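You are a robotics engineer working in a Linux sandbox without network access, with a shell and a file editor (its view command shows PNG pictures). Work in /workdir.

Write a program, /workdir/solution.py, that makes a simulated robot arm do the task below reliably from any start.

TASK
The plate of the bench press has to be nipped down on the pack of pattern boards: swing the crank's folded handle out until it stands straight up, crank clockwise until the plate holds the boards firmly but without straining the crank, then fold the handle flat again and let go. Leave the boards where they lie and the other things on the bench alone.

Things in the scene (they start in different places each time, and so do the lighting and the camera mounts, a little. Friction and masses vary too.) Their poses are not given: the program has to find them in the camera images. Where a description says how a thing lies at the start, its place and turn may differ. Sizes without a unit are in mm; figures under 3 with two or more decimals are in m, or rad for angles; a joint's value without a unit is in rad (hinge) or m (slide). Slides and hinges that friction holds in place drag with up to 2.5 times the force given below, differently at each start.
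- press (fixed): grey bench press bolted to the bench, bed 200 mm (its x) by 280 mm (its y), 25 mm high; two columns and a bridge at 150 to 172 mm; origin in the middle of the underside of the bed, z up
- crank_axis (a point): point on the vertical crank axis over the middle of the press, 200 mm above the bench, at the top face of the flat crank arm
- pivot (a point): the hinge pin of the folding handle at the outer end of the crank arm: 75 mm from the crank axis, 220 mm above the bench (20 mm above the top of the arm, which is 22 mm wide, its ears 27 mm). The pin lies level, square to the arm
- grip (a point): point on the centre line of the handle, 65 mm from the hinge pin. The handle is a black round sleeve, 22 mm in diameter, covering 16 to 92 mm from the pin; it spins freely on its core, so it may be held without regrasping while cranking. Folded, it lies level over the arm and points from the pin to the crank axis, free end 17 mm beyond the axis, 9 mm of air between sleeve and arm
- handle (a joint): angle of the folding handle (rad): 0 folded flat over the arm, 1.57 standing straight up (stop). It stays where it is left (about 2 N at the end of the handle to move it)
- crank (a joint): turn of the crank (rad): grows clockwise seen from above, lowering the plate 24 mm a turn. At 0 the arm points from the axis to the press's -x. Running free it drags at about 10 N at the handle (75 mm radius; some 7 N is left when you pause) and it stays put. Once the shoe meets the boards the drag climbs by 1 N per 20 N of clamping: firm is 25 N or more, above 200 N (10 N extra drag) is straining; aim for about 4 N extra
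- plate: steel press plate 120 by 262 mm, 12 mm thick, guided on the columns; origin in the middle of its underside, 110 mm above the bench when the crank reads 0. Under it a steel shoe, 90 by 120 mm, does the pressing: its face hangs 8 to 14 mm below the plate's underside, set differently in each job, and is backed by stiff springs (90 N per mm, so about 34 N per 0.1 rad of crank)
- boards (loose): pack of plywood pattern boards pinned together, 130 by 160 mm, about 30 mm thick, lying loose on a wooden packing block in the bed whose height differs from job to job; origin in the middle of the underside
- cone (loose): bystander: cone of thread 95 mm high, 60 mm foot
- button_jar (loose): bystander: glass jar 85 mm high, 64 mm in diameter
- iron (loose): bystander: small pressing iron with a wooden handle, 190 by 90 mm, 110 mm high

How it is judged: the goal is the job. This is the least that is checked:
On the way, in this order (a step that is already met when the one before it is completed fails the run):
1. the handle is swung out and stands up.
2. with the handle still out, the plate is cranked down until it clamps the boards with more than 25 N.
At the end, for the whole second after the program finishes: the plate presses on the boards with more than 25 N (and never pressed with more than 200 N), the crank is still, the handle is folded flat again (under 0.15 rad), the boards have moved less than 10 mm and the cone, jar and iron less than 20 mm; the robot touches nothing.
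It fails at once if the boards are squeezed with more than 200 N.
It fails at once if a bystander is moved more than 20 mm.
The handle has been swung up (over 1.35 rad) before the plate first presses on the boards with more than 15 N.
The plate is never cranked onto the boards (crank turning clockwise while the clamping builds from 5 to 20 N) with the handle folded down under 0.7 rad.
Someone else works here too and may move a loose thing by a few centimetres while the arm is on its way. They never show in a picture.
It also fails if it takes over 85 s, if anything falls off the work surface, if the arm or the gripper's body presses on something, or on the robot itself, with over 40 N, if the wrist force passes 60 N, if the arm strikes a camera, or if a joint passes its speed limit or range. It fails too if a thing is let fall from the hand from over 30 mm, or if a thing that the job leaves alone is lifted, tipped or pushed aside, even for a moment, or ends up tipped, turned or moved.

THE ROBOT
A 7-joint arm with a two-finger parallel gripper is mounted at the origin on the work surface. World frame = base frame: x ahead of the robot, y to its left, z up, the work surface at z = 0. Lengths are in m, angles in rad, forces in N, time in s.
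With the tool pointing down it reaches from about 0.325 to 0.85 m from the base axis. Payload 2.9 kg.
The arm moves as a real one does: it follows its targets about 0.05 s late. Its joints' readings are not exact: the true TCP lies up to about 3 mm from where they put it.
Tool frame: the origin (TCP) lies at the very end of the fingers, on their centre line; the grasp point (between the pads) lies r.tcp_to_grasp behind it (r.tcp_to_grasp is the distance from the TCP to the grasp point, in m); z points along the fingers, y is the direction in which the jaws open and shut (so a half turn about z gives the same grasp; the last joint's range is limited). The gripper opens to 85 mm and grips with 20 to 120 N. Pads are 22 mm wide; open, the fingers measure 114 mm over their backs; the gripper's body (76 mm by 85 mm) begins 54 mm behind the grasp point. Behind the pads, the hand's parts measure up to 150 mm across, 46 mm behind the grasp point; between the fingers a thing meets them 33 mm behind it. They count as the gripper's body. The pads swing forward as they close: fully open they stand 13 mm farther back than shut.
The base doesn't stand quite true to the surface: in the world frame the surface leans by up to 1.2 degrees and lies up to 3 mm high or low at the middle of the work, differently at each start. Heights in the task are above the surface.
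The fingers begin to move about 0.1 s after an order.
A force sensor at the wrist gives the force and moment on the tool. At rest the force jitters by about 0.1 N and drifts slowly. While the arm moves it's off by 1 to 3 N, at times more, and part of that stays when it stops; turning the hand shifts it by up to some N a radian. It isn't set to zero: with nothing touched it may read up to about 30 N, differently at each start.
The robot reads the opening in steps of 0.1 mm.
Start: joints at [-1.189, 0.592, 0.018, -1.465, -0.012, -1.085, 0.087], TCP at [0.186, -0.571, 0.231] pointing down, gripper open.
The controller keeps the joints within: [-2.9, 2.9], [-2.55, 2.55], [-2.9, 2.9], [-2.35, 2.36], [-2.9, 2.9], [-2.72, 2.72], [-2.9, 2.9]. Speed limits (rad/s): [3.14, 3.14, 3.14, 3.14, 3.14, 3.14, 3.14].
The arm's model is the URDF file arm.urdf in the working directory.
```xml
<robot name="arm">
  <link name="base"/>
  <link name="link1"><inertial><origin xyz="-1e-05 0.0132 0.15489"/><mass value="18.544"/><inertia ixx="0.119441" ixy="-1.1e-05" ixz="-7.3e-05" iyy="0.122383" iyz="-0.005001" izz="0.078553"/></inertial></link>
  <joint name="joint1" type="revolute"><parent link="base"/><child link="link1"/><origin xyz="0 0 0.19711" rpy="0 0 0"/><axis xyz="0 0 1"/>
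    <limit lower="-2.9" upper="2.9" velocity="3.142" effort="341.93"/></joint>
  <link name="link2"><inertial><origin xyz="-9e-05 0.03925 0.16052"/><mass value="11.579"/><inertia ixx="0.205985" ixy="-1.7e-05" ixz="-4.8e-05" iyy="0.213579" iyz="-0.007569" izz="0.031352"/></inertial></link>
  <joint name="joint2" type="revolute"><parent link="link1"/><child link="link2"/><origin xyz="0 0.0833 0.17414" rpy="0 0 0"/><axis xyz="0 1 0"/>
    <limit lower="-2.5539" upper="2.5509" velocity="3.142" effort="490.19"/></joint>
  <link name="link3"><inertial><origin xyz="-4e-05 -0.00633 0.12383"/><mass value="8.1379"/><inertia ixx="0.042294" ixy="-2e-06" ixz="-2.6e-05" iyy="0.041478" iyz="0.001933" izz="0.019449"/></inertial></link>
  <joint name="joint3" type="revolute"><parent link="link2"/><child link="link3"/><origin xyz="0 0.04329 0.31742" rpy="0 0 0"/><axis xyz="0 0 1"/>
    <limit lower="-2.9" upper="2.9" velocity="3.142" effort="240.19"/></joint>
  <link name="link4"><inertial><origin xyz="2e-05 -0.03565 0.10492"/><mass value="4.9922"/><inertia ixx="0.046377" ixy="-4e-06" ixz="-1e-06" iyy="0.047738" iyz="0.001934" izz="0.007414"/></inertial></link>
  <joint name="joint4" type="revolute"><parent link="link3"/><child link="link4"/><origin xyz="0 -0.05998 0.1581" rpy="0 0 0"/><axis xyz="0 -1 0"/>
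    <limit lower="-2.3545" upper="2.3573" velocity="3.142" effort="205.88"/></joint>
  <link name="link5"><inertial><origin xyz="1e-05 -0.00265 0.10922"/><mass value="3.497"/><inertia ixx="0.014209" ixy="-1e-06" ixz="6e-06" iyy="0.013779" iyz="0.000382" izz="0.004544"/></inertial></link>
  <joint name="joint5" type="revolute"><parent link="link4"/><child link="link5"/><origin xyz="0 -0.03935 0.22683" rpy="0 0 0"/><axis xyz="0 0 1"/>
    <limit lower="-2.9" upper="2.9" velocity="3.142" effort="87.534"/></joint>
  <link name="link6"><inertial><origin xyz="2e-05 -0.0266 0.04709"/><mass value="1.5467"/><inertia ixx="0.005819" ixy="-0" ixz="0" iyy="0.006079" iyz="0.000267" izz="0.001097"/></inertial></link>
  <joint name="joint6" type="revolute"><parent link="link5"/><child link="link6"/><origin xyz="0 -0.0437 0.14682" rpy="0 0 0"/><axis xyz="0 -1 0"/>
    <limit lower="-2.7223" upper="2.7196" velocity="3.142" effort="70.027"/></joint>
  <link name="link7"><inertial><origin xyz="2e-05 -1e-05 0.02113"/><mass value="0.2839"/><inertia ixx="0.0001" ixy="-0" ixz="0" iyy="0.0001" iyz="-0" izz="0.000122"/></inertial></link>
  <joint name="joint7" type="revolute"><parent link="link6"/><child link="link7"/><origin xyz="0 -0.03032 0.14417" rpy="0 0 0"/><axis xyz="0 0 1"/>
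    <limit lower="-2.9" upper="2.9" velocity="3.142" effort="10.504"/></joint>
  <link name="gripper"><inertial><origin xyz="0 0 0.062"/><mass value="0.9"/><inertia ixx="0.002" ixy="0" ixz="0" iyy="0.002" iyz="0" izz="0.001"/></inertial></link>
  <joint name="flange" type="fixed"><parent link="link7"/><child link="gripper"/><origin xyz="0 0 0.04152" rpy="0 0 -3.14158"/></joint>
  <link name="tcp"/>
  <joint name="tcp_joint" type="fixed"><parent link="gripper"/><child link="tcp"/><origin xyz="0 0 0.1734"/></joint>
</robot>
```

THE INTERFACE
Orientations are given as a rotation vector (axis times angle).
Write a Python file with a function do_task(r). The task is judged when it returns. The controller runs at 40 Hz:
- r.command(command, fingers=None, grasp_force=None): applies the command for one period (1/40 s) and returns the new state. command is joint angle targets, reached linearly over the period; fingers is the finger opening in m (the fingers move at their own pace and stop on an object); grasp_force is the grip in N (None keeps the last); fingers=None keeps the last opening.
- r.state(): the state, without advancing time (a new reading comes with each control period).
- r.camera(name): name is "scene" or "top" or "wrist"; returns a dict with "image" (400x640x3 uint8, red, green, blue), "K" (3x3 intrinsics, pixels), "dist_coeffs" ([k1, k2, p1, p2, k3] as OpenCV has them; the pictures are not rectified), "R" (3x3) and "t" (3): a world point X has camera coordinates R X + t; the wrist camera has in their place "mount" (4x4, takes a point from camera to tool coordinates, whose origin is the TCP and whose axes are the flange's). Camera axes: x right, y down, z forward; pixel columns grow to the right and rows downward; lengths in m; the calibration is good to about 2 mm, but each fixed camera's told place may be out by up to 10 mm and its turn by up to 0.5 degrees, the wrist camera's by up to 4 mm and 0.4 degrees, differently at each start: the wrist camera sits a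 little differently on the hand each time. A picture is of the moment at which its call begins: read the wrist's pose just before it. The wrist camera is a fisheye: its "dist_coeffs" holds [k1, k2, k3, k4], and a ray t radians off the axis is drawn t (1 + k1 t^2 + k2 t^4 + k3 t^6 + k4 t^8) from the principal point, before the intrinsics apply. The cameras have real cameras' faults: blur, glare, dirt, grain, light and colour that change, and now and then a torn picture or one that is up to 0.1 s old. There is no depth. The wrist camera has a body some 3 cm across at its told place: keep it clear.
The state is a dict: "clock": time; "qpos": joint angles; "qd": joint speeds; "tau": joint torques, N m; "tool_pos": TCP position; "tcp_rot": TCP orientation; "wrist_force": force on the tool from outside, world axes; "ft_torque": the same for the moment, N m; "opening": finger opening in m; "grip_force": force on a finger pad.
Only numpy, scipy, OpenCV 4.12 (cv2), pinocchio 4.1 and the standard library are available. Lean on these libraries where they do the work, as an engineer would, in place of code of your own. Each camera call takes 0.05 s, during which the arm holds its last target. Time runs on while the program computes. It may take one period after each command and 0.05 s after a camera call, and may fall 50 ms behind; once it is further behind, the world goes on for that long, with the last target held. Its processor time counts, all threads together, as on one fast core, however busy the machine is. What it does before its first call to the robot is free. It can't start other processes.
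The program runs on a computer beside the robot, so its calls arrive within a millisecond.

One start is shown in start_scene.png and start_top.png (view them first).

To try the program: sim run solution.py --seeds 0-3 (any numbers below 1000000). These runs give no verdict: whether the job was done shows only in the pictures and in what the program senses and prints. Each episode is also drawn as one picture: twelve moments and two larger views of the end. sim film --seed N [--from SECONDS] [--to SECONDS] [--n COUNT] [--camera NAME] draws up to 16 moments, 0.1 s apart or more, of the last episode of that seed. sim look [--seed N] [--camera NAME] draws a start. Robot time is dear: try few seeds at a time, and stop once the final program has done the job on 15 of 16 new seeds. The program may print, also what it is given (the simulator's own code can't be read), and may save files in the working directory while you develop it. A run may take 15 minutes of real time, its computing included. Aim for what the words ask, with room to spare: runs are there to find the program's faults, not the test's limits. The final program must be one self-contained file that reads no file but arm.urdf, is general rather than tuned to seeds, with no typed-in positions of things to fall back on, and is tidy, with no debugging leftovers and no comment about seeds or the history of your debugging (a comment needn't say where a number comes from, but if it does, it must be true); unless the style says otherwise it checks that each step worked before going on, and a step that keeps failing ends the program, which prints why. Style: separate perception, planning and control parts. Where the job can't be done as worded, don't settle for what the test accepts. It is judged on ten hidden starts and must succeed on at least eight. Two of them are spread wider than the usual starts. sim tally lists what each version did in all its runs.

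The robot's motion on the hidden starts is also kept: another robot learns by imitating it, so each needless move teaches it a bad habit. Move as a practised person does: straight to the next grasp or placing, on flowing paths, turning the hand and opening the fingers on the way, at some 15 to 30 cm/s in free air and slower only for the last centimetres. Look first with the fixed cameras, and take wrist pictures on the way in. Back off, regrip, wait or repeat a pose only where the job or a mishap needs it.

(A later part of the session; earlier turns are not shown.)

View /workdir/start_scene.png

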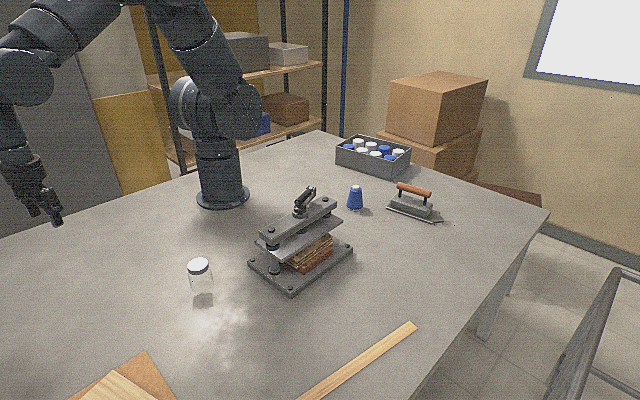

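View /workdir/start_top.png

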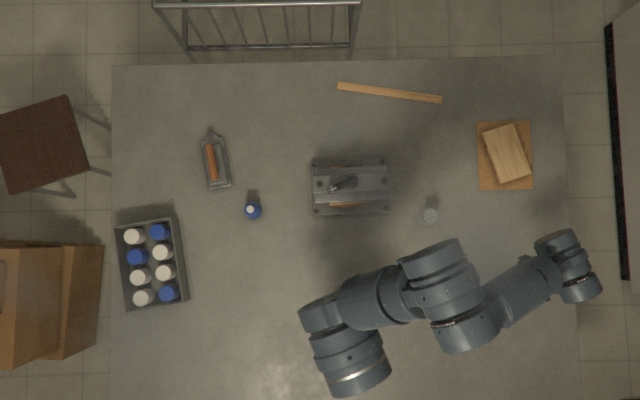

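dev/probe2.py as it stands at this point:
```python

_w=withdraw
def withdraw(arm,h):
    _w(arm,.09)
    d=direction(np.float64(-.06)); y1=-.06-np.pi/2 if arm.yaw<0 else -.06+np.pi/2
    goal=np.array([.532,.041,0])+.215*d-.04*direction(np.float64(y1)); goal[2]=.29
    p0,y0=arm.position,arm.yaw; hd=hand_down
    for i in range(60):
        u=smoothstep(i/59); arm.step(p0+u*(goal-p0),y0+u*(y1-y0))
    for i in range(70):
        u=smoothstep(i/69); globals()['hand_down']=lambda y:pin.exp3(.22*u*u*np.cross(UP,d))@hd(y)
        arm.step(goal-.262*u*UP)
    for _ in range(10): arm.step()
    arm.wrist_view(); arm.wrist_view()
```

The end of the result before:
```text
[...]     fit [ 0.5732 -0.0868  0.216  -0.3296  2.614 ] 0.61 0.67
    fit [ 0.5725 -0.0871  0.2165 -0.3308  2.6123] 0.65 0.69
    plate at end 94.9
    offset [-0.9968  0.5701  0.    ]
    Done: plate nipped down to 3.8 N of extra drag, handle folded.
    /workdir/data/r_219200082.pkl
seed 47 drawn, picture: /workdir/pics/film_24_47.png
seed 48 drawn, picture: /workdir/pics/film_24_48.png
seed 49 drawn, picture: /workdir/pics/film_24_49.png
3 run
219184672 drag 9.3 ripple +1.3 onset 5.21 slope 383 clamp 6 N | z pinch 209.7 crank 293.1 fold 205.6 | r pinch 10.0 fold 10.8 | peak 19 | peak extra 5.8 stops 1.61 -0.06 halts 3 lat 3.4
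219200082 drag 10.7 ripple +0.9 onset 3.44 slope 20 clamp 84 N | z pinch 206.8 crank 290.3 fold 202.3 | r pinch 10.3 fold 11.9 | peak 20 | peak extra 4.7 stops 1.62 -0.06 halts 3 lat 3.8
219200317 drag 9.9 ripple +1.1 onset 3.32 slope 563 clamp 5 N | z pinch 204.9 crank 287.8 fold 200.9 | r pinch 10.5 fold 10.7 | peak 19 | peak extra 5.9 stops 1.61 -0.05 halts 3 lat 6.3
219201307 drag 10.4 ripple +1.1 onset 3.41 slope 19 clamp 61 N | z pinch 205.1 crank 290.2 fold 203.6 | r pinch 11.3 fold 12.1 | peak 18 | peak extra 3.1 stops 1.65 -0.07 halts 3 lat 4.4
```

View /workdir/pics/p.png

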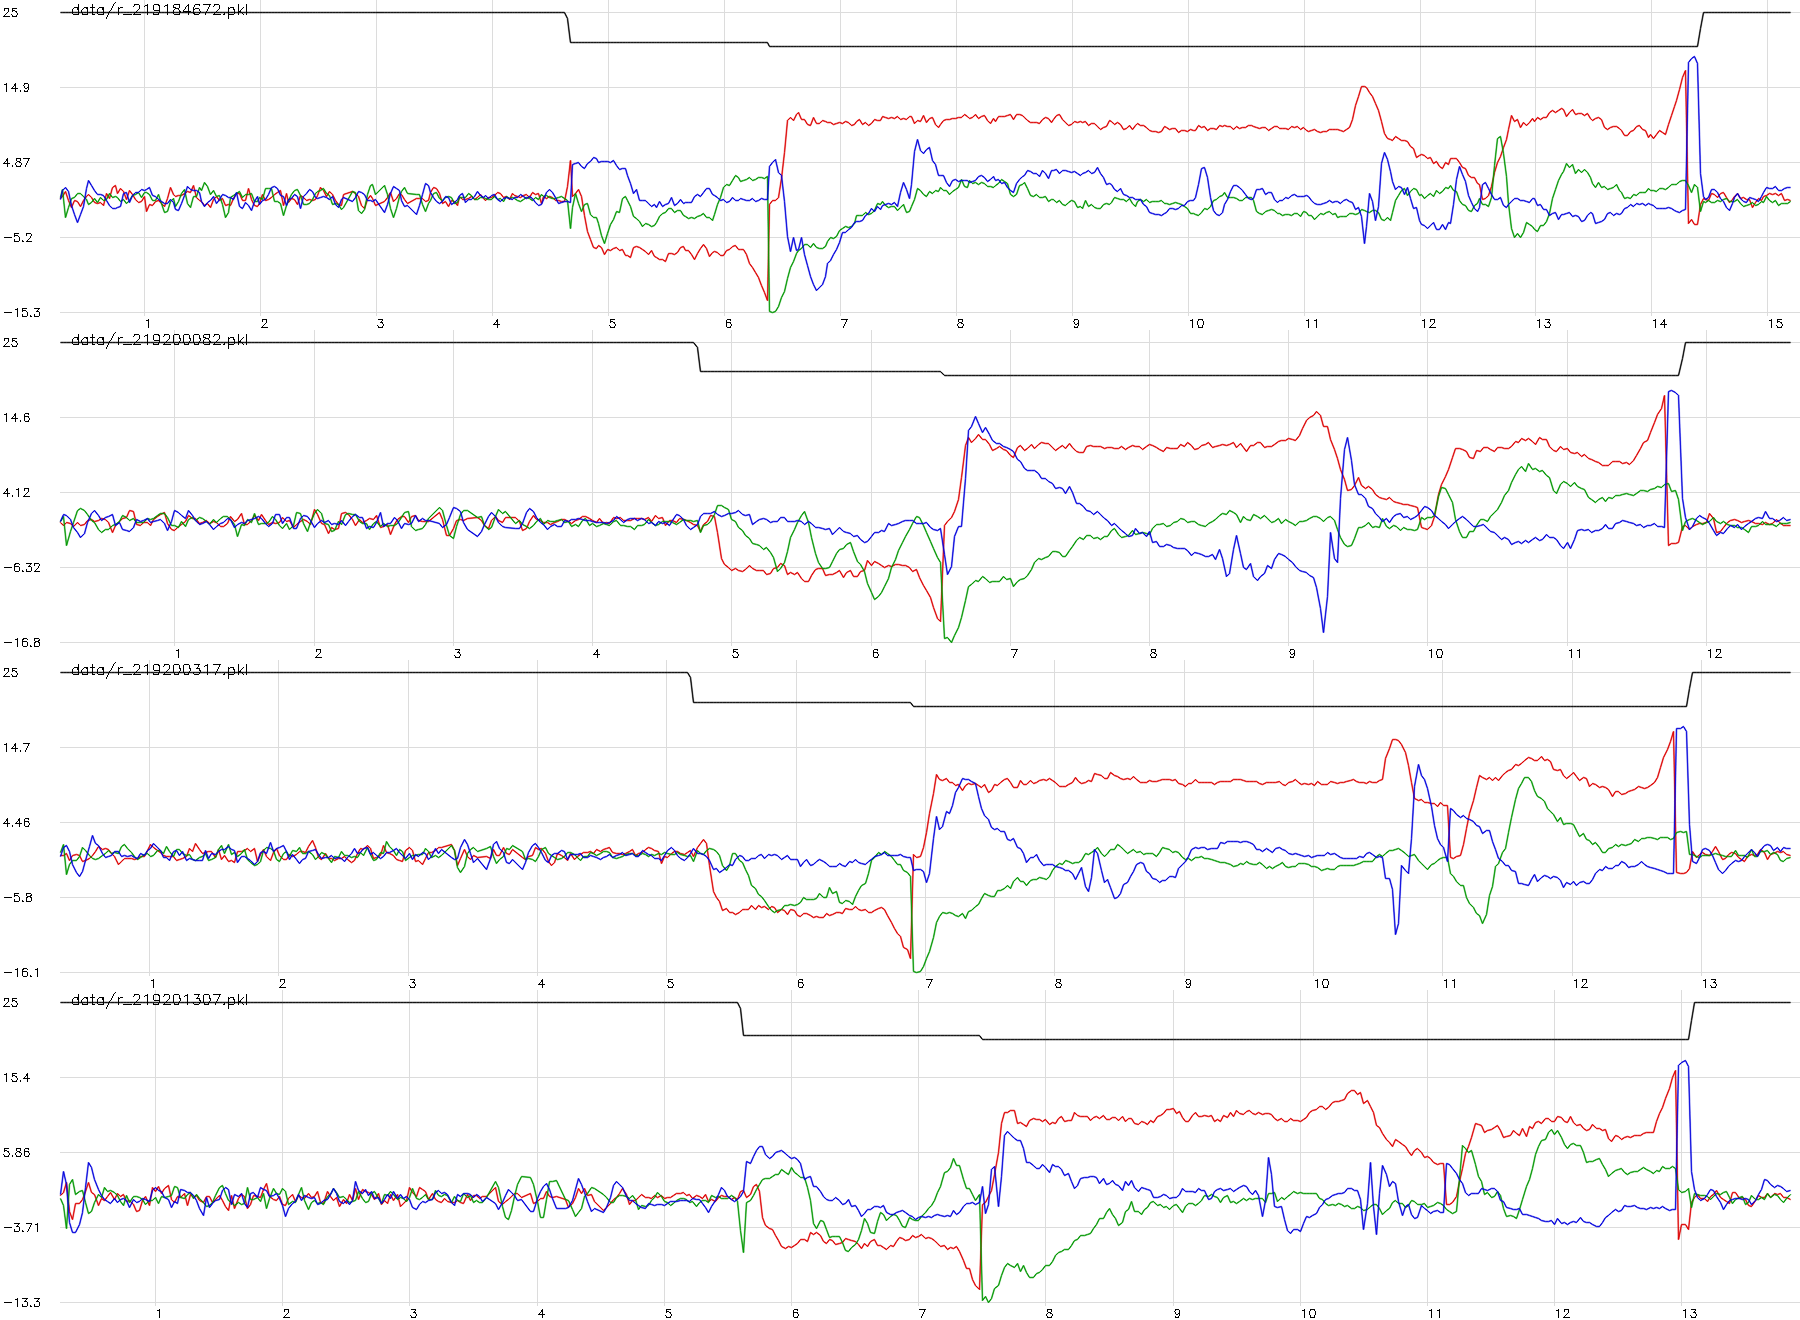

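```bash
cd /workdir; cat > dev/probe3.py <<'E'

_w=withdraw
def withdraw(arm,h):
    _w(arm,.05)
    d=direction(np.float64(-.062)); y1=-.062; o=np.array([.532,.041,0])
    goal=o+.115*d; goal[2]=.26
    p0,y0=arm.position,arm.yaw
    for i in range(60):
        u=smoothstep(i/59); arm.step(p0+u*(goal-p0),y0+u*(y1-y0),0.004)
    arm.glide(goal-.202*UP,.2); arm.glide(arm.position-.02*d,.05)
    for _ in range(10): arm.step()
    arm.tare()
    for i in range(160):
        arm.step(arm.position-.00025*d)
        if i%4==0: print('x %.1f F %.1f'%((arm.state['tool_pos']-o)@d*1e3-11,arm.steady_force@d),arm.tool_wrench)
        if np.linalg.norm(arm.steady_force)>33: break
    arm.glide(arm.position+.02*d,.05)
E
cat solution.py dev/probe3.py dev/wrap.py > dev/probed.py; sim run dev/probed.py --seeds 47
```

```text
seed 47: ran (21.54 s, 0.07 s of it while the program computed)
  peaks (forces smoothed over 0.04 s; joint_speed as a share of its limit): {'wrist_N': 36.37, 'joint_speed': 0.49}
  printed:
    fit [ 0.5314  0.0404  0.2122 -0.0598  1.8188] 0.63 0.57
    fit [ 0.5322  0.04    0.2136 -0.0618  1.8398] 0.65 0.6
    fit [ 0.5314  0.0392  0.2115 -0.0613  1.8153] 0.69 0.63
    plate at end 92.2
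    offset [-0.2397 -0.3121  0.    ]
    x 83.1 F 0.0 [ 0.0938 -0.1608 -0.1182  0.0029 -0.0042 -0.0055]
    x 83.1 F 0.0 [-0.1392 -0.1703  0.5281  0.0008 -0.01   -0.009 ]
    x 82.7 F 0.3 [ 0.0572  0.2637  0.197  -0.001   0.0076 -0.0104]
    x 81.1 F 0.3 [ 0.2864 -0.1426 -0.3542  0.0014  0.0148 -0.009 ]
    x 80.3 F 0.4 [ 0.4868 -0.2797  0.1616  0.0009  0.0293 -0.0002]
    x 79.3 F 0.3 [ 0.2468 -0.473  -0.3876  0.0063  0.0138 -0.0076]
    x 78.2 F 0.0 [ 0.0816 -0.5175  0.1009  0.0134  0.0154  0.0028]
    x 77.2 F 0.2 [ 0.2631  0.1581 -0.2799 -0.0255  0.0034  0.0034]
    x 76.2 F 0.1 [ 0.2051 -0.4325 -0.0868  0.0216  0.0158  0.0019]
    x 75.2 F 0.2 [ 0.3946 -0.216  -0.1137  0.005   0.0036  0.0064]
    x 74.2 F 0.5 [ 0.4923 -0.1757 -0.3365 -0.0075  0.0129  0.0036]
    x 73.2 F 0.5 [ 0.4406 -0.1053 -0.2642 -0.0053  0.0248  0.0042]
    x 72.2 F 0.1 [-0.0145 -0.3423  0.0941 -0.0042  0.0263 -0.0023]
    x 71.2 F 0.1 [ 0.0318 -0.2698 -0.1512  0.0036  0.0099  0.0019]
    x 70.2 F 0.4 [ 0.5339 -0.4689  0.1423  0.0088  0.0201 -0.0014]
    x 69.2 F 0.4 [ 0.515  -0.997  -0.2443  0.023   0.0228 -0.0169]
    x 68.2 F 0.3 [ 0.3197 -0.2811 -0.1826  0.0009  0.0128 -0.0057]
    x 67.2 F 0.3 [ 0.3854 -0.2154 -0.2125  0.0018  0.0215 -0.0023]
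    x 66.2 F 0.5 [ 0.5034 -0.3602 -0.0907  0.0125  0.0186  0.0093]
    x 65.2 F 0.2 [ 0.1622 -0.4292 -0.4414 -0.0023  0.0014 -0.0046]
    x 64.2 F 0.4 [ 0.3985 -0.3126 -0.3346 -0.0011  0.0161 -0.0059]
    x 63.8 F 2.0 [ 2.8013  0.306   2.0636 -0.0902  0.577  -0.0211]
    x 63.8 F 5.5 [ 6.643   0.9254  5.4164 -0.1832  1.3852 -0.0547]
    x 63.7 F 9.5 [10.1739  1.4488  8.617  -0.295   2.1816 -0.0868]
    x 63.7 F 13.1 [13.9766  1.6175 11.7083 -0.2638  2.9623 -0.1209]
    x 63.7 F 17.1 [18.0497  1.4424 14.7832 -0.2501  3.7853 -0.1441]
    x 63.6 F 21.4 [22.1246  1.1351 18.3272 -0.2181  4.6623 -0.1654]
    x 63.6 F 25.9 [26.6998  1.3185 22.2186 -0.2081  5.6036 -0.1918]
    Done: plate nipped down to 5.5 N of extra drag, handle folded.
    /workdir/data/r_219283863.pkl
seed 47 drawn, picture: /workdir/pics/film_25_47.png
1 run
```

```bash
cd /workdir; python3 - <<'E'
import pickle,glob,numpy as np,pinocchio as pin
for f in sorted(glob.glob('data/r_*'))[-10:]:
    L=pickle.load(open(f,'rb'))['L']
    W=lambda s:((np.r_[s['wrist_force'],s['ft_torque']]-s['zero']).reshape(2,3)@pin.exp3(s['tcp_rot'])).ravel()
    w=np.array([W(s) for s in L if s['tag']=='swing' and s['angle']<.25 and s['clock']<7])
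    print(f,round(w[:,1].mean(),1),round(-w[:,3].mean()/w[:,1].mean(),4))
print([ (round(s['clock'],2),s['tool_pos'].round(4)) for s in L[-60::8]])
E
sim film --seed 47 --from 19.4 --to 19.7 --n 2 --camera wrist;sim film --seed 47 --from 19.4 --to 19.7 --n 2 --camera scene; python3 -c "
import cv2,numpy as np
a=cv2.imread('pics/part_3_47.png');b=cv2.imread('pics/part_4_47.png')
cv2.imwrite('pics/v.png',np.hstack([cv2.resize(a[150:375,750:1050],(900,675),interpolation=2),cv2.resize(b[200:335,820:1000],(900,675),interpolation=2)]))"
```

View /workdir/pics/v.png

```text
data/r_219096489.pkl 4.8 0.2202
data/r_219097116.pkl 0.4 0.2427
data/r_219098087.pkl 3.0 0.2228
data/r_219098244.pkl 2.2 0.186
data/r_219142328.pkl -1.7 0.1642
data/r_219184672.pkl 4.8 0.2202
data/r_219200082.pkl 1.1 0.1592
data/r_219200317.pkl -1.1 0.1302
data/r_219201307.pkl 5.6 0.2123
data/r_219283863.pkl -1.7 0.1642
[(18.77, array([0.61  , 0.0358, 0.0578])), (18.97, array([0.608 , 0.036 , 0.0578])), (19.17, array([0.6067, 0.0361, 0.0579])), (19.37, array([0.6066, 0.0361, 0.058 ])), (19.57, array([0.6065, 0.0361, 0.0582])), (19.77, array([0.6064, 0.0362, 0.0583])), (19.97, array([0.6066, 0.0366, 0.0588])), (20.17, array([0.6142, 0.0354, 0.0568]))]
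picture: /workdir/pics/part_3_47.png
picture: /workdir/pics/part_4_47.png
```

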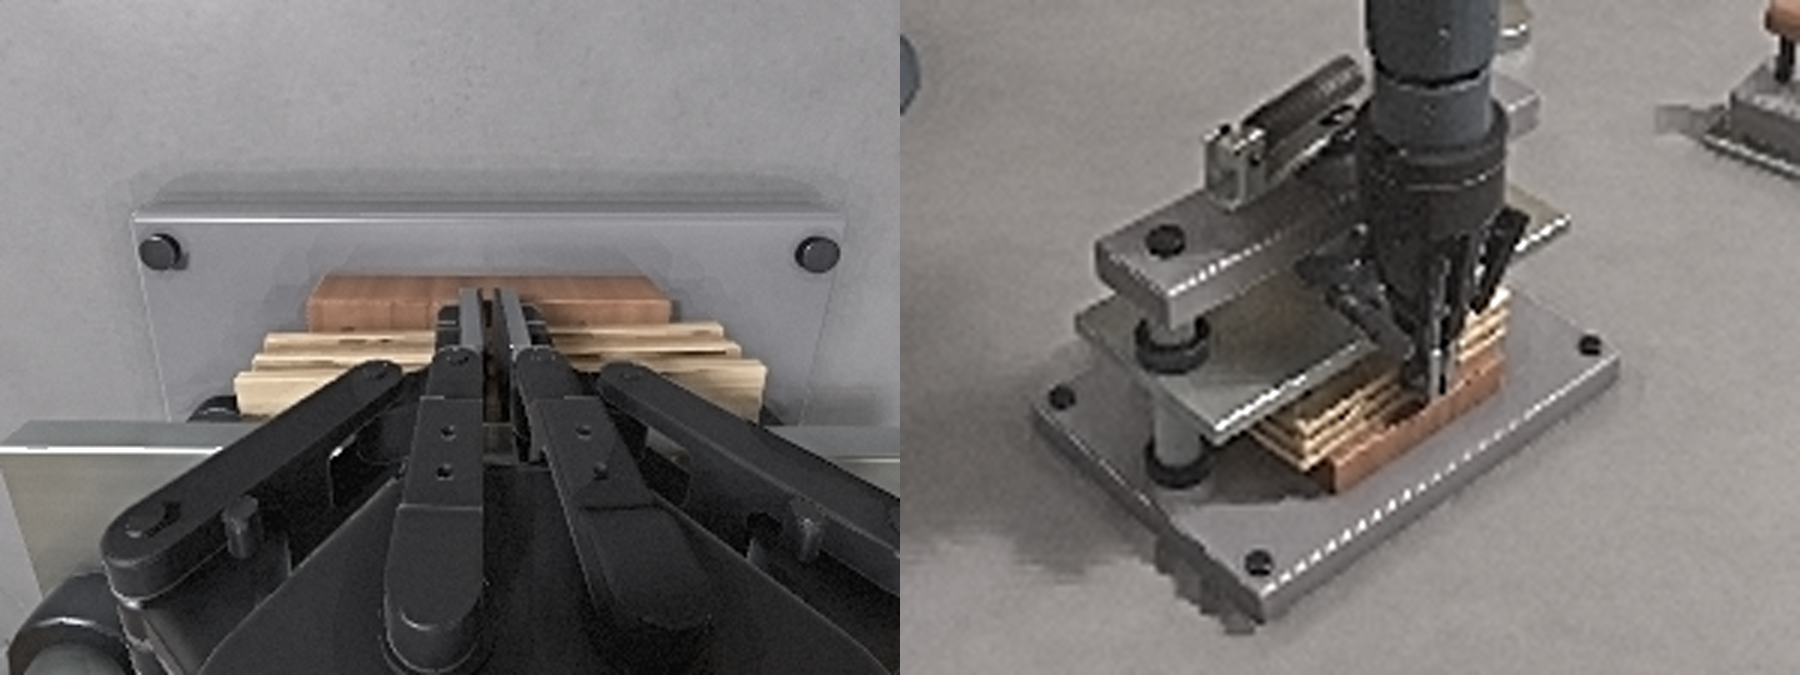

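```bash
cd /workdir; python3 - <<'E'
s=open('dev/probe3.py').read()
s=s.replace("u=smoothstep(i/59); arm.step","u=smoothstep(i/59); globals()['hand_down']=lambda y:pin.exp3(.45*u*np.cross(UP,d))@hd(y); arm.step").replace("p0,y0=arm.position,arm.yaw","p0,y0=arm.position,arm.yaw; hd=hand_down").replace("arm.position-.02*d","arm.position-.03*d").replace(".202*UP",".204*UP").replace("range(160)","range(90)")
open('dev/probe3.py','w').write(s)
E
cat solution.py dev/probe3.py dev/wrap.py > dev/probed.py; sim run dev/probed.py --seeds 47
```

```text
seed 47: ran (21.33 s, 0.13 s of it while the program computed)
  peaks (forces smoothed over 0.04 s; joint_speed as a share of its limit): {'wrist_N': 35.17, 'joint_speed': 0.5}
  printed:
    fit [ 0.5318  0.0402  0.2126 -0.0598  1.8326] 0.63 0.57
    fit [ 0.532   0.04    0.2136 -0.0603  1.8256] 0.65 0.6
    fit [ 0.5313  0.0397  0.2105 -0.0626  1.8081] 0.67 0.62
    plate at end 92.2
    offset [-0.4774 -0.391   0.    ]
    x 74.0 F 0.4 [ 0.1708 -0.6672 -0.8141  0.0265  0.0039  0.0048]
    x 73.5 F 0.3 [ 0.2039 -0.0686  0.0171  0.0029  0.0093 -0.0085]
    x 72.9 F 0.6 [ 0.5358  0.0182 -0.3714  0.0239  0.0394  0.0018]
    x 70.7 F -0.2 [ 0.0192 -0.1663  0.1817 -0.0032  0.0028  0.0143]
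    x 70.4 F 0.1 [-0.0064 -0.33   -0.3487  0.017   0.0017  0.0088]
    x 69.5 F 0.0 [ 0.1312 -0.3786  0.1771  0.0002  0.0039 -0.0042]
    x 68.3 F 0.1 [ 0.3826 -0.3531  0.0028  0.01    0.0014  0.0049]
    x 67.2 F 0.4 [ 0.2779 -0.2621 -0.3795  0.0048 -0.0036  0.022 ]
    x 66.3 F 0.4 [ 0.1667 -0.359  -0.3891 -0.0032  0.0263 -0.0012]
    x 65.4 F -0.1 [-0.1552 -0.4847  0.2146  0.016   0.0151  0.0013]
    x 64.4 F 0.1 [ 0.095  -0.5496 -0.312   0.0164  0.0111  0.0076]
    x 63.4 F 0.3 [ 0.4135 -0.7171  0.0892  0.0263  0.0224  0.003 ]
    x 62.4 F 0.4 [ 0.3495 -0.8698 -0.123   0.0186  0.0325  0.0202]
    x 61.8 F 1.5 [ 2.221   1.8397 -1.1256 -0.427   0.3997 -0.0325]
    x 61.6 F 4.4 [ 5.0603  1.973  -2.2785 -0.4569  1.0126 -0.048 ]
    x 61.5 F 8.2 [ 8.2598  1.6753 -3.4519 -0.451   1.6673 -0.057 ]
    x 61.4 F 11.1 [10.8527  0.9893 -4.8644 -0.2828  2.245  -0.0523]
    x 61.3 F 14.6 [14.1422  0.7532 -6.1165 -0.2598  2.9445 -0.0601]
    x 61.2 F 18.2 [17.6551  0.2153 -7.5019 -0.1192  3.6743 -0.0527]
    x 61.2 F 22.1 [21.3873 -0.211  -8.8222 -0.004   4.4332 -0.0513]
    x 61.1 F 26.0 [ 25.0902  -1.0779 -10.1614   0.0899   5.2357  -0.0782]
    x 61.0 F 30.2 [ 29.1302  -1.4104 -11.5651   0.2316   6.0529  -0.06  ]
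    Done: plate nipped down to 6.2 N of extra drag, handle folded.
    /workdir/data/r_219541865.pkl
seed 47 drawn, picture: /workdir/pics/film_26_47.png
1 run
```

```bash
cd /workdir; cat > dev/fault.py <<'E'

_step=Arm.step; _n={}
def _st(self,position=None,yaw=None,fingers=None,grip=None):
    import sys
    _step(self,position,yaw,fingers,grip)
    k=sys._getframe(1).f_code.co_name; _n[k]=_n.get(k,0)+1
    if (k,_n[k]) in (('pinch',8),('swing',25),('crank_down',60)): raise Mishap('injected in '+k)
Arm.step=_st
E
cat solution.py dev/fault.py > dev/faulted.py; sim run dev/faulted.py --seeds 64; awk 'length>100{print FILENAME": "FNR": "length}' solution.py; cat solution.py
```

```text
seed 64: ran (20.46 s, 0.08 s of it while the program computed)
  peaks (forces smoothed over 0.04 s; joint_speed as a share of its limit): {'wrist_N': 15.46, 'joint_speed': 0.51}
  printed:
    Trying again: injected in pinch.
    Trying again: injected in swing.
    Trying again: injected in crank_down.
    Done: plate nipped down to 3.5 N of extra drag, handle folded.
seed 64 drawn, picture: /workdir/pics/film_27_64.png
1 run
solution.py: 156: 102
solution.py: 204: 105
solution.py: 240: 106
solution.py: 396: 106
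solution.py: 520: 101
solution.py: 558: 101
solution.py: 559: 101
solution.py: 588: 102
solution.py: 645: 102
solution.py: 744: 102
"""Nip the bench press down on the boards: raise the handle, crank, fold the handle, let go.

The hand points down throughout. It pinches the free end of the handle, which pivots between the
pads on the way up and down, so that one grasp serves for the whole job.
"""
from collections import deque
from itertools import product

import cv2
import numpy as np
import pinocchio as pin
from scipy.interpolate import BPoly
from scipy.optimize import least_squares

DT = 1 / 40
UP = np.array([0.0, 0.0, 1.0])

# The press in its own frame, as its edges show in pictures (m).
BED_HALF, BED_TOP = (0.100, 0.140), 0.025
PLATE_HALF, PLATE_TOP = (0.060, 0.131), 0.121
BRIDGE_HALF, BRIDGE_TOP = (0.0285, 0.1325), 0.171
BED_BOLTS = np.array(list(product((-0.085, 0.085), (-0.126, 0.126))))
BED_BOLT_RADIUS, BED_BOLT_TOP = 0.0075, 0.029
BRIDGE_BOLTS = np.array([(0.0, -0.110), (0.0, 0.110)])
BRIDGE_BOLT_RADIUS, BRIDGE_BOLT_TOP = 0.0104, 0.177
CRANK_RADIUS, PIN_HEIGHT = 0.075, 0.220
SLEEVE_RADIUS, SLEEVE_START, SLEEVE_END = 0.011, 0.016, 0.092
EARS_HALF = 0.0135
PLATE_AT_ZERO, LEAD = 0.110, 0.024      # the plate's underside at crank zero; its travel per turn

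# Entries of a press pose: the point on the crank axis level with the hinge pin, the frame's turn,
# the heading of the crank arm, the rise of the plate, and the lean of the bench.
X, Y, Z, TURN, HEADING, PLATE, LEAN_X, LEAN_Y = range(8)


class StepFailed(Exception):
    """A step of the job did not work."""


class Mishap(StepFailed):
    """A failure after which the step may be tried again."""


def direction(angle):
    """Level unit vector(s) of the given heading."""
    return np.stack([np.cos(angle), np.sin(angle), np.zeros_like(angle)], -1)


def heading_of(vector):
    return np.arctan2(vector[1], vector[0])


def rot_z(angle):
    return pin.exp3(float(angle) * UP)


def wrap(angle):
    return (angle + np.pi) % (2 * np.pi) - np.pi


# ---------------------------------------------------------------------------------------------
# Perception
# ---------------------------------------------------------------------------------------------

class View:
    """A picture with its camera model. A wrist picture needs the robot's state at that moment."""

    def __init__(self, shot, state=None):
        self.K, self.dist, self.state = shot["K"], shot["dist_coeffs"], state
        if state is None:
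            self.R, self.eye = shot["R"], -shot["R"].T @ shot["t"]
        else:
            tool = pin.exp3(state["tcp_rot"])
            self.R = (tool @ shot["mount"][:3, :3]).T
            self.eye = state["tool_pos"] + tool @ shot["mount"][:3, 3]
        grey = cv2.cvtColor(shot["image"], cv2.COLOR_RGB2GRAY)
        self.shade = np.log(grey.astype(np.float32) + 10)
        # Edge directions as doubled angles, so that it does not matter which side is darker.
        smooth = cv2.GaussianBlur(self.shade, (0, 0), 0.8)
        gx = cv2.Scharr(smooth, -1, 1, 0, scale=1 / 32)
        gy = cv2.Scharr(smooth, -1, 0, 1, scale=1 / 32)
        size = cv2.magnitude(gx, gy) + 1e-6
        weight = 1 / (size * (size + 0.03))
        self.edges = cv2.merge([(gx * gx - gy * gy) * weight, 2 * gx * gy * weight])

    def project(self, points):
        local = (points - self.eye) @ self.R.T
        off_axis = np.hypot(local[..., 0], local[..., 1]) + 1e-9
        if self.state is None:
            ray, radial = off_axis / local[..., 2], self.dist[[4, 1, 0]]
        else:
            ray, radial = np.arctan2(off_axis, local[..., 2]), self.dist[::-1]
        scale = ray * np.polyval([*radial, 1], ray ** 2) / off_axis
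        return local[..., :2] * scale[..., None] * np.diag(self.K)[:2] + self.K[:2, 2]

    def shade_at(self, points):
        return cv2.remap(self.shade, self.project(points).astype(np.float32), None,
                         cv2.INTER_LINEAR, borderMode=cv2.BORDER_REPLICATE)

    def project_edges(self, points, tangents):
        """Pixels of edge points, and their normals in the picture as doubled angles."""
        pixels = self.project(points)
        along = self.project(points + 1e-4 * tangents) - pixels
        return pixels, -direction(2 * np.arctan2(along[..., 1], along[..., 0]))[..., :2]

    def behind_hand(self, points):
        tool = pin.exp3(self.state["tcp_rot"])
        eye, rays = (self.eye - self.state["tool_pos"]) @ tool, (points - self.eye) @ tool
        to_finger_plane = (0.014 - eye[0]) / np.minimum(rays[:, :1], -1e-6)
        _, y, z = (eye + to_finger_plane * rays).T
        return (z < 0) & ((np.abs(y) > 0.4 * self.state["opening"]) | (z < -0.05))


def edge_match(edges, pixels, normals):
    """How well each row of projected edge points lies on the picture's edges (at most 1)."""
    seen = cv2.remap(edges, pixels.astype(np.float32), None, cv2.INTER_LINEAR)
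    return (seen[..., 0] * normals[..., 0] + seen[..., 1] * normals[..., 1]).mean(-1)


def line_edge(start, end, count):
    """An edge is an array [points, tangents]."""
    points = np.linspace(start, end, count + 2)[1:-1]
    along = np.subtract(end, start)
    return np.array([points, np.tile(along / np.linalg.norm(along), (count, 1))])


def ring_edge(centre, radius, count):
    angles = np.arange(count) * 2 * np.pi / count
    return np.array([centre + radius * direction(angles), direction(angles + np.pi / 2)])


def rectangle_edge(half, height, count):
    corners = [(x * half[0], y * half[1], height) for x, y in ((1, 1), (1, -1), (-1, -1), (-1, 1))]
    return np.hstack([line_edge(corners[i - 1], corners[i], count) for i in range(4)])


FRAME_EDGES = np.hstack(
    [rectangle_edge(BRIDGE_HALF, BRIDGE_TOP, 16), rectangle_edge(BED_HALF, BED_TOP, 8)]
    + [ring_edge((*bolt, BRIDGE_BOLT_TOP), BRIDGE_BOLT_RADIUS, 24) for bolt in BRIDGE_BOLTS]
    + [ring_edge((*bolt, BED_BOLT_TOP), BED_BOLT_RADIUS, 6) for bolt in BED_BOLTS])
PLATE_EDGES = rectangle_edge(PLATE_HALF, PLATE_TOP, 12)
# Small changes of a pose, in at most two entries at a time; the first is no change.
POSE_STEPS = (np.array([m for m in product((0, -1, 1), repeat=8) if np.count_nonzero(m) <= 2])
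              * (0.0004, 0.0004, 0.0008, 0.003, 0.007, 0.001, 0.003, 0.003))


def handle_edges(axis, headings, eye):
    """Outline of the folded sleeve and the hinge's ears as seen from eye, a row per heading."""
    arm = direction(headings)[:, None]
    hinge = axis + CRANK_RADIUS * arm
    sleeve = hinge - np.linspace(SLEEVE_START + 0.002, SLEEVE_END - 0.015, 20)[:, None] * arm
    flank = np.cross(arm, hinge - eye)
    flank *= SLEEVE_RADIUS / np.linalg.norm(flank, axis=-1, keepdims=True)
    across = np.cross(UP, arm)
    ears = hinge + 0.005 * UP + np.linspace(-0.008, 0.008, 4)[:, None] * arm
    collar = hinge - SLEEVE_START * arm + 0.008 * UP + np.linspace(-0.005, 0.005, 4)[:, None] * across
    lengthwise = np.hstack([sleeve + flank, sleeve - flank,
                            ears + EARS_HALF * across, ears - EARS_HALF * across])
    tangents = [np.broadcast_to(arm, lengthwise.shape), np.broadcast_to(across, collar.shape)]
    return np.array([np.hstack([lengthwise, collar]), np.hstack(tangents)])


def press_edges(pose, eye):
    """Edges of the frame and the plate in the world, followed by those of the handle."""
    attitude = pin.exp3(np.array([pose[LEAN_X], pose[LEAN_Y], 0])) @ rot_z(pose[TURN])
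    body = np.hstack([FRAME_EDGES, PLATE_EDGES]) @ attitude.T
    body[0] += pose[:3] - PIN_HEIGHT * attitude[:, 2]
    body[0, FRAME_EDGES.shape[1]:, 2] += pose[PLATE]
    return np.hstack([body, handle_edges(pose[:3], pose[[HEADING]], eye)[:, 0]])


def in_sight(view, pose, points):
    """Which points are hidden by neither the hand, the plate, the bridge nor the handle."""
    hidden = view.behind_hand(points)
    for turn, middle, half, height in ((pose[TURN], 0, PLATE_HALF, PLATE_TOP + pose[PLATE]),
                                       (pose[TURN], 0, BRIDGE_HALF, BRIDGE_TOP),
                                       (pose[HEADING], 0.034, (0.052, 0.014), PIN_HEIGHT)):
        eye, local = [(p - pose[:3]) @ rot_z(turn) - (middle, 0, height - PIN_HEIGHT)
                      for p in (view.eye, points)]
        crossing = eye + (local - eye) * eye[2] / (eye[2] - local[:, 2:])
        hidden |= (local[:, 2] < -0.015) & (np.abs(crossing[:, :2]) < half).all(1)
    return ~hidden


def match_headings(view, axis, headings, blur):
    outline = view.project_edges(*handle_edges(axis, headings, view.eye))
    return edge_match(cv2.GaussianBlur(view.edges, (0, 0), blur), *outline)


def find_press(view):
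    """Rough pose from the top view, by the pattern of dark bolts round the dark hub, or None."""
    cell = 0.003
    floor = np.stack(np.meshgrid(np.arange(0.2, 1.0, cell), np.arange(-0.6, 0.6, cell), 0.0,
                                 indexing="ij"), -1)[:, :, 0]

    def blurred(plan, width):
        return cv2.GaussianBlur(plan, (0, 0), width / cell)

    def shifted(plan, offset):
        return np.roll(plan, -np.rint(offset[:2] / cell).astype(int), (0, 1))

    def dark_spots(height, radius):
        plan = blurred(view.shade_at(floor + height * UP), 0.45 * radius)
        ring = np.sort([shifted(plan, 1.7 * radius * d) for d in direction(np.arange(8) * np.pi / 4)], 0)
        return blurred(np.sqrt(np.clip((ring[1:3].mean(0) - plan) / 0.2, 0, 1)), 0.0025)

    bridge = dark_spots(BRIDGE_BOLT_TOP, BRIDGE_BOLT_RADIUS)
    bed = dark_spots(BED_BOLT_TOP, BED_BOLT_RADIUS)
    plan = view.shade_at(floor + (PIN_HEIGHT - SLEEVE_RADIUS) * UP)
    hub = np.clip((blurred(plan, 0.03) - blurred(plan, 0.008)) / 0.2, 0, 1)
    candidates = []
    for turn in np.radians(np.arange(-90, 90, 2)):
        to_world = rot_z(turn)[:2, :2]
        score = (hub + 1.5 * sum(shifted(bridge, to_world @ bolt) for bolt in BRIDGE_BOLTS)
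                 + sum(shifted(bed, to_world @ bolt) for bolt in BED_BOLTS))
        origin = floor.reshape(-1, 3)[score.argmax()]
        points, tangents = FRAME_EDGES[:, None] @ rot_z(turn).T
        outline = edge_match(view.edges, *view.project_edges(points + origin, tangents))[0]
        candidates.append((score.max() / 8 + outline, turn, origin))
    score, turn, origin = max(candidates, key=lambda candidate: candidate[0])
    if score < 0.75:
        return None
    axis = origin + PIN_HEIGHT * UP
    return np.array([*axis, turn, find_heading(view, axis), 0, 0, 0])


def find_heading(view, axis):
    """Rough heading of the crank arm: a dark bar with sharp sides that ends in a glinting hinge."""
    headings = np.radians(np.arange(0, 360, 2))
    arm, across = direction(headings)[:, None], direction(headings + np.pi / 2)[:, None]

    def patch(centre, radii, offsets):
        out, aside = np.array(list(product(radii, offsets))).T[..., None]
        return view.shade_at(centre + out * arm + aside * across)

    bar, width = np.linspace(0.020, 0.056, 10), np.linspace(-0.008, 0.008, 5)
    scores = []
    for shift in product((-0.002, 0, 0.002), (-0.002, 0, 0.002), (0,)):
        centre = axis + shift
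        dark = np.median(patch(centre, bar, (-0.018, 0.018)), 1) - np.median(patch(centre, bar, width), 1)
        glint = patch(centre, CRANK_RADIUS + width, 1.5 * width).std(1)
        scores.append(match_headings(view, centre, headings, 0.3) + 0.5 * dark + 0.5 * glint)
    return headings[np.max(scores, 0).argmax()]


def fit_press(view, pose):
    """Fit the press's edges to a wrist view, coarse to fine, within some centimetres of pose.

    Returns the pose, and how well the whole press and the handle alone match.
    """
    def linearise():
        points, tangents = press_edges(pose, view.eye)
        seen = in_sight(view, pose, points)
        pixels, normals = view.project_edges(points[seen], tangents[seen])
        moved = np.array([press_edges(pose + step, view.eye)[0, seen] for step in 1e-4 * np.eye(8)])
        slopes = (view.project(moved) - pixels) / 1e-4
        return [array.astype(np.float32) for array in (pixels, normals, slopes)]

    def best_of(changes):
        moved = pixels + np.tensordot(changes.astype(np.float32), slopes, 1)
        scores = edge_match(edges, moved, normals)
        return changes[scores.argmax()], scores.max()

    pixels, normals, slopes = linearise()
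    edges = cv2.GaussianBlur(view.edges, (0, 0), 2.0)
    shifts = np.arange(-0.033, 0.034, 0.003)
    grid = np.meshgrid(shifts, shifts, (-0.005, 0.005), (-0.025, 0.025), 0, 0, 0, 0)
    pose = pose + best_of(np.reshape(grid, (8, -1)).T)[0]
    for blur in (2.0, 1.0, 0.5):
        pixels, normals, slopes = linearise()
        edges = cv2.GaussianBlur(view.edges, (0, 0), blur)
        change = np.zeros(8)
        for _ in range(10):
            previous = change
            change, match = best_of(change + blur * POSE_STEPS)
            if np.array_equal(change, previous):
                break
        pose = pose + change
        if blur == 2.0:
            headings = pose[HEADING] + np.radians(np.arange(-180, 180, 2))
            pose[HEADING] = headings[match_headings(view, pose[:3], headings, 1.0).argmax()]
    return pose, match, match_headings(view, pose[:3], pose[[HEADING]], 0.5)[0]


class PressTracker:
    """Refines the press's pose from wrist pictures, outvoting a stale or torn one."""

    MOST_PICTURES = 10

    def __init__(self, pose):
        self.pose = pose
        self.restart()

    def restart(self):
        self.fits, self.pictures, self.sure = [], 0, False

    def add(self, view):
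        self.pictures += 1
        pose, press_match, handle_match = fit_press(view, self.pose)
        if press_match > 0.3 and handle_match > 0.25:
            self.fits.append(pose)
            recent = np.array(self.fits[-3:])
            self.pose = np.median(recent, 0)
            agree = np.abs(recent - self.pose)[:, [X, Y, Z, HEADING]] < (0.002, 0.002, 0.003, 0.04)
            self.sure = len(recent) == 3 and agree.all(1).sum() >= 2
        if not self.sure and self.pictures >= self.MOST_PICTURES:
            raise Mishap("the wrist camera cannot make out the press and its handle")


class CrankGauge:
    """What the hand has felt while cranking, and what that tells about the press."""

    def __init__(self):
        self.headings, self.drags, self.track, self.wrenches = [], [], [], []

    def add(self, heading, drag, position, tool_wrench):
        self.headings.append(heading)
        self.drags.append(drag)
< truncated lines 338-426 >
...[0, 1])
        self.shares = np.linspace(0, 1, 1000)
        pieces = np.linalg.norm(np.diff(self.curve(self.shares), axis=0), axis=1)
        self.distances = np.r_[0, np.cumsum(pieces)]
        self.length = self.distances[-1]

    def at(self, distance):
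        return self.curve(np.interp(distance, self.distances, self.shares))


class Handle:
    """Where the handle is believed to be: on the crank arm's heading, raised by angle."""

    def __init__(self, pose):
        # The camera's height reading is about as uncertain as the height of the bench itself.
        self.axis = np.array([pose[X], pose[Y], (pose[Z] + PIN_HEIGHT) / 2])
        self.heading, self.angle = pose[HEADING], 0.0
        self.zero_heading = self.heading + wrap(pose[TURN] + np.pi - self.heading)

    @property
    def plate_height(self):
        return PLATE_AT_ZERO - LEAD * (self.zero_heading - self.heading) / (2 * np.pi)

    @property
    def along(self):
        return np.sin(self.angle) * UP - np.cos(self.angle) * direction(self.heading)

    @property
    def rising(self):
        return np.cos(self.angle) * UP + np.sin(self.angle) * direction(self.heading)

    @property
    def clockwise(self):
        return direction(self.heading - np.pi / 2)

    @property
    def pinch_place(self):
        hinge = self.axis + CRANK_RADIUS * direction(self.heading)
        return hinge + PINCH_RADIUS * self.along - PINCH_DEPTH * UP


def crank_speed(plate_height):
    """Brisk at first, gentle where the shoe usually lands, since it may land hard."""
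    return np.interp(plate_height, (0.0942, 0.0960), CRANK_SPEEDS)


def yaw_along(heading, present, bearing):
    """The hand's yaw nearest the present one that puts the jaws along the hinge pin.

    bearing is the yaw at which the wrist joint is in the middle of its range.
    """
    options = bearing + wrap(heading - bearing + np.array([0, np.pi]))
    options = options[np.abs(options - bearing) < WRIST_RANGE]
    return options[np.abs(options - present).argmin()]


# ---------------------------------------------------------------------------------------------
# Control
# ---------------------------------------------------------------------------------------------

PIVOT_GRIP, CRANK_GRIP = 25.0, 45.0
CLEAR_OPENING = 0.045
YIELD = np.diag([0.0009, 0.0009, 0.0006])   # m/s per N: how fast the hand gives way to a load
FORCE_LIMIT = 50.0
VISCOUS_DRAG = 0.7                          # N per rad/s of the crank
BRAKE_DRAG = (3.9, 2.0)                     # extra drag at which to brake, for each of CRANK_SPEEDS
BRAKE_RISE = (1.8, 4.0)                     # the same for a sudden rise
FIRM_DRAG = 2.6                             # the least extra drag to end on
TRIES = 3


class Arm:
    """Leads the downward hand along a path, feeding the joints' friction forward.

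    Left to its own PID servo, a joint sticks whenever it reverses and the hand strays by several
    millimetres. Each target is therefore offset so that the servo supplies the friction torque.
    """

    KP = np.array([4500, 6000, 3200, 2800, 1200, 1000, 400])
    KD = np.array([370, 500, 120, 120, 26, 25, 5])
    KI = 4 * KP
    STILL_SPEED, STILL_FORCE = 0.3, 8.0     # above either, the servo's integrators stand still
    DRY = np.array([23, 43, 16, 16, 6.9, 6.9, 0.8])
    VISCOUS = np.array([22, 35, 13, 13, 3, 3, 0.3])

    def __init__(self, robot):
        self.robot, self.kinematics = robot, Kinematics()
        self.state = robot.state()
        self.q = self.state["qpos"].copy()
        self.position = self.state["tool_pos"].copy()
        self.yaw = heading_of(pin.exp3(self.state["tcp_rot"])[:, 0])
        self.lead = np.zeros(7)
        self.targets = deque([self.q] * 4, maxlen=4)
        self.integrals = deque([self.servo_integral()] * 3, maxlen=3)
        self.readings = deque([self.reading()], maxlen=6)
        self.tare()

    def reading(self):
        return np.r_[self.state["wrist_force"], self.state["ft_torque"]]

    def tare(self):
        self.zero = np.mean(self.readings, 0)

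    @property
    def force(self):
        return (self.reading() - self.zero)[:3]

    @property
    def steady_force(self):
        return (np.mean(list(self.readings)[-3:], 0) - self.zero)[:3]

    @property
    def tool_wrench(self):
        return ((self.reading() - self.zero).reshape(2, 3) @ pin.exp3(self.state["tcp_rot"])).ravel()

    @property
    def holds_sleeve(self):
        return abs(self.state["opening"] - 2 * SLEEVE_RADIUS) < 0.005

    def servo_integral(self):
        """The part of the joint torques that the servo's integrators supply."""
        earlier, later = self.targets[-3], self.targets[-2]
        gravity = pin.computeGeneralizedGravity(self.kinematics.model, self.kinematics.data,
                                                self.state["qpos"])
        return (self.state["tau"] - gravity
                - self.KP * (0.8 * earlier + 0.2 * later - self.state["qpos"])
                - self.KD * ((later - earlier) / DT - self.state["qd"]))

    def step(self, position=None, yaw=None, fingers=None, grip=None):
        """One control period; what is not given stays as it was."""
        self.position = self.position if position is None else position
        self.yaw = self.yaw if yaw is None else yaw
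        q = self.q.copy()
        q[2] -= np.clip(q[2], -0.02 * DT, 0.02 * DT)
        q = self.kinematics.solve(q, self.position, self.yaw)
        speed, self.q = (q - self.q) / DT, q
        friction = self.DRY * np.tanh(speed / 0.005) + self.VISCOUS * speed
        integral = self.integrals[-1] + 0.1 * (self.servo_integral() - self.integrals[0])
        self.lead = (friction - integral + self.KD / DT * self.lead) / (self.KP + self.KD / DT)
        target = q + self.lead
        if (np.abs(target - self.targets[-1]).max() < self.STILL_SPEED * DT
                and np.linalg.norm(self.force) < self.STILL_FORCE):
            integral = integral + self.KI * self.lead * DT
        self.integrals.append(integral)
        self.targets.append(target)
        self.state = self.robot.command(target, fingers, grip)
        self.readings.append(self.reading())
        if np.linalg.norm(self.force) > FORCE_LIMIT:
            raise StepFailed("the hand met too great a force")

    def give_way(self, *axes, wanted=0.0):
        """The shift along axes, for one period, that brings the force on the hand towards wanted."""
        return sum((axis @ YIELD @ axis) * DT * (self.force @ axis - wanted) * axis for axis in axes)

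    def glide(self, goal, speed):
        start, progress = self.position, Progress(0.6)
        length = np.linalg.norm(goal - start)
        while progress.advance(speed, length):
            self.step(start + (goal - start) * progress.done / length)

    def wrist_view(self):
        state = self.robot.state()
        return View(self.robot.camera("wrist"), state)


def attempt(step, recover):
    """Do step; after a mishap recover and do it again, a few times at most."""
    for _ in range(TRIES - 1):
        try:
            return step()
        except Mishap as mishap:
            print(f"Trying again: {mishap}.")
            recover()
    return step()


def locate(robot):
    """Rough pose of the press, from the median of three top pictures."""
    for _ in range(TRIES):
        shots = [robot.camera("top") for _ in range(3)]
        a, b, c = (shot["image"] for shot in shots)
        pose = find_press(View({**shots[0], "image": np.clip(c, np.minimum(a, b), np.maximum(a, b))}))
        if pose is not None:
            return pose
    raise StepFailed("the top camera does not show the press")


def approach(arm, tracker):
    """Bring the fingers round the folded handle, refining its pose on the way down."""
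    tracker.restart()
    first_goal, bearing = Handle(tracker.pose).pinch_place, heading_of(tracker.pose)
    path, travel = ApproachPath(arm.position, first_goal), Progress(0.45)
    start_yaw, first_yaw = arm.yaw, yaw_along(tracker.pose[HEADING], bearing - arm.q[6], bearing)
    correction, rate = np.zeros(4), np.zeros(4)
    next_picture, stop_short = 0.125, 0.05
    while True:
        left = path.length - travel.done
        if not tracker.sure and left < next_picture:
            tracker.add(arm.wrist_view())
            next_picture = max(left - 0.022, stop_short + 0.001)
        # What the pictures add to the goal and the yaw is blended in as by a damped spring.
        handle = Handle(tracker.pose)
        error = np.r_[handle.pinch_place - first_goal,
                      yaw_along(handle.heading, first_yaw, bearing) - first_yaw] - correction
        rate = np.clip(rate + (36 * error - 11 * rate) * DT, -1.5, 1.5)
        correction += rate * DT
        if tracker.sure and (np.abs(error) < (0.005, 0.005, 0.005, 0.15)).all():
            stop_short = 0.0
        speed = np.interp(left, (0.01, 0.04, 0.125, 0.25), (0.05, 0.1, 0.1, 0.29))
        moving = travel.advance(speed, path.length - stop_short)
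        turned = smoothstep(travel.done / (0.87 * path.length))
        arm.step(path.at(travel.done) + correction[:3],
                 start_yaw + turned * (first_yaw - start_yaw) + correction[3],
                 CLEAR_OPENING if tracker.sure else None, PIVOT_GRIP)
        if left > 0.04:
            arm.tare()
        elif np.linalg.norm(arm.steady_force) > 12:
            raise Mishap("the fingers met something on the way to the handle")
        elif not moving:
            return handle


def pinch(arm, handle):
    """Close on the sleeve, letting the hand centre itself on it. Returns the handle."""
    jaws = hand_down(arm.yaw)[:, 1]
    for _ in range(round(2.0 / DT)):
        if arm.state["opening"] > CLEAR_OPENING - 0.005:
            arm.tare()
        arm.step(arm.position + arm.give_way(jaws), fingers=0.0, grip=PIVOT_GRIP)
        if arm.state["opening"] < SLEEVE_RADIUS:
            break
        if (arm.holds_sleeve and arm.state["grip_force"] > 0.6 * PIVOT_GRIP
                and abs(arm.steady_force @ jaws) < 5):
            return handle
    raise Mishap("the fingers did not close on the handle")


def swing(arm, handle, end):
    """Swing the pinched handle about its pin until it is felt to meet its stop near the angle end."""
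    start, sense, arc = handle.angle, np.sign(end - np.pi / 4), abs(end - handle.angle)
    centre = arm.position - PINCH_RADIUS * handle.along
    progress, resistances = Progress(3.5), deque([8.0], maxlen=12)
    while progress.advance(np.interp(arc - progress.done, (0.01, 0.3), (0.22, 1.4)), arc + 0.25):
        handle.angle = start + sense * progress.done
        centre = centre + arm.give_way(handle.along, handle.clockwise)
        arm.step(centre + PINCH_RADIUS * handle.along)
        if not arm.holds_sleeve:
            raise Mishap("the handle slipped from the fingers as it swung")
        resistance = -sense * arm.steady_force @ handle.rising
        if arc - progress.done > 0.12:
            resistances.append(resistance)
        elif resistance > np.median(resistances) + 5:
            handle.angle = end
            return
    raise StepFailed("the handle did not reach its stop")


def crank_down(arm, handle, gauge):
    """Crank clockwise until the rise in drag shows that the plate is firm on the boards."""
    start, centre = handle.heading, arm.position - CRANK_RADIUS * direction(handle.heading)
    progress, grip, end, periods_stopped = Progress(6.0), CRANK_GRIP, np.inf, 0
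    while handle.plate_height > BED_TOP:
        moving = progress.advance(crank_speed(handle.plate_height), end)
        periods_stopped = 0 if moving else periods_stopped + 1
        handle.heading = start - progress.done
        # The hand trails its target, so forces are resolved where it really is.
        out = direction(heading_of(arm.state["tool_pos"] - centre))
        ahead = np.cross(out, UP)
        # A light outward push keeps the handle on its stop; other loads correct the circle.
        centre = centre + arm.give_way(out, wanted=-3.0) + arm.give_way(UP)
        if not moving:
            centre = centre + arm.give_way(ahead)
        grip = np.clip(-2.5 * arm.steady_force @ ahead, grip, 2 * CRANK_GRIP)
        arm.step(centre + CRANK_RADIUS * direction(handle.heading), grip=grip)
        if not arm.holds_sleeve:
            raise Mishap("the handle slipped from the fingers while cranking")
        drag = -arm.force @ ahead - VISCOUS_DRAG * progress.speed
        gauge.add(handle.heading, drag, arm.state["tool_pos"], arm.tool_wrench)
        if periods_stopped >= 3:
            if gauge.extra_drag(4) > FIRM_DRAG:
                handle.heading = gauge.final_heading(handle.axis)
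                return
            end = np.inf
        elif (gauge.extra_drag(3) > np.interp(progress.speed, CRANK_SPEEDS, BRAKE_DRAG)
              or gauge.sudden_rise() > np.interp(progress.speed, CRANK_SPEEDS, BRAKE_RISE)):
            end = min(end, progress.done + 0.02 * progress.speed ** 2)
    raise StepFailed("the plate never met the boards")


def square_up(arm, handle, sleeve_offset):
    """Turn the hand with the free-spinning sleeve until the jaws lie along the hinge pin."""
    start = arm.yaw
    turn = yaw_along(handle.heading, start, start + arm.q[6]) - start
    sleeve, progress = arm.position + hand_down(start) @ sleeve_offset, Progress(5.0)
    while progress.advance(1.6, abs(turn)):
        yaw = start + np.sign(turn) * progress.done
        sleeve = sleeve + arm.give_way(*np.eye(3))
        arm.step(sleeve - hand_down(yaw) @ sleeve_offset, yaw)
    if not arm.holds_sleeve:
        raise Mishap("the handle slipped from the fingers as the hand turned")


def release(arm):
    for _ in range(round(1.5 / DT)):
        arm.step(arm.position + arm.give_way(*np.eye(3)), fingers=CLEAR_OPENING)
        if arm.state["opening"] > CLEAR_OPENING - 0.01:
            return
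    raise StepFailed("the fingers did not open")


def withdraw(arm, height):
    release(arm)
    arm.glide(arm.position + height * UP, 0.2)


def regrip(arm, handle):
    """Take hold of the handle again, a little deeper, where it was left."""
    release(arm)
    arm.glide(handle.pinch_place - 0.004 * handle.along, 0.03)
    pinch(arm, handle)


def do_task(r):
    cv2.setNumThreads(1)
    try:
        tracker, gauge = PressTracker(locate(r)), CrankGauge()
        arm = Arm(r)
        handle = attempt(lambda: pinch(arm, approach(arm, tracker)), lambda: withdraw(arm, 0.13))
        for step in (lambda: swing(arm, handle, np.pi / 2),
                     lambda: crank_down(arm, handle, gauge),
                     lambda: square_up(arm, handle, gauge.sleeve_offset()),
                     lambda: swing(arm, handle, 0.0)):
            attempt(step, lambda: regrip(arm, handle))
        withdraw(arm, 0.07)
    except StepFailed as failure:
        print(f"Stopped: {failure}.")
    else:
        print(f"Done: plate nipped down to {gauge.extra_drag(3):.1f} N of extra drag, handle folded.")
```

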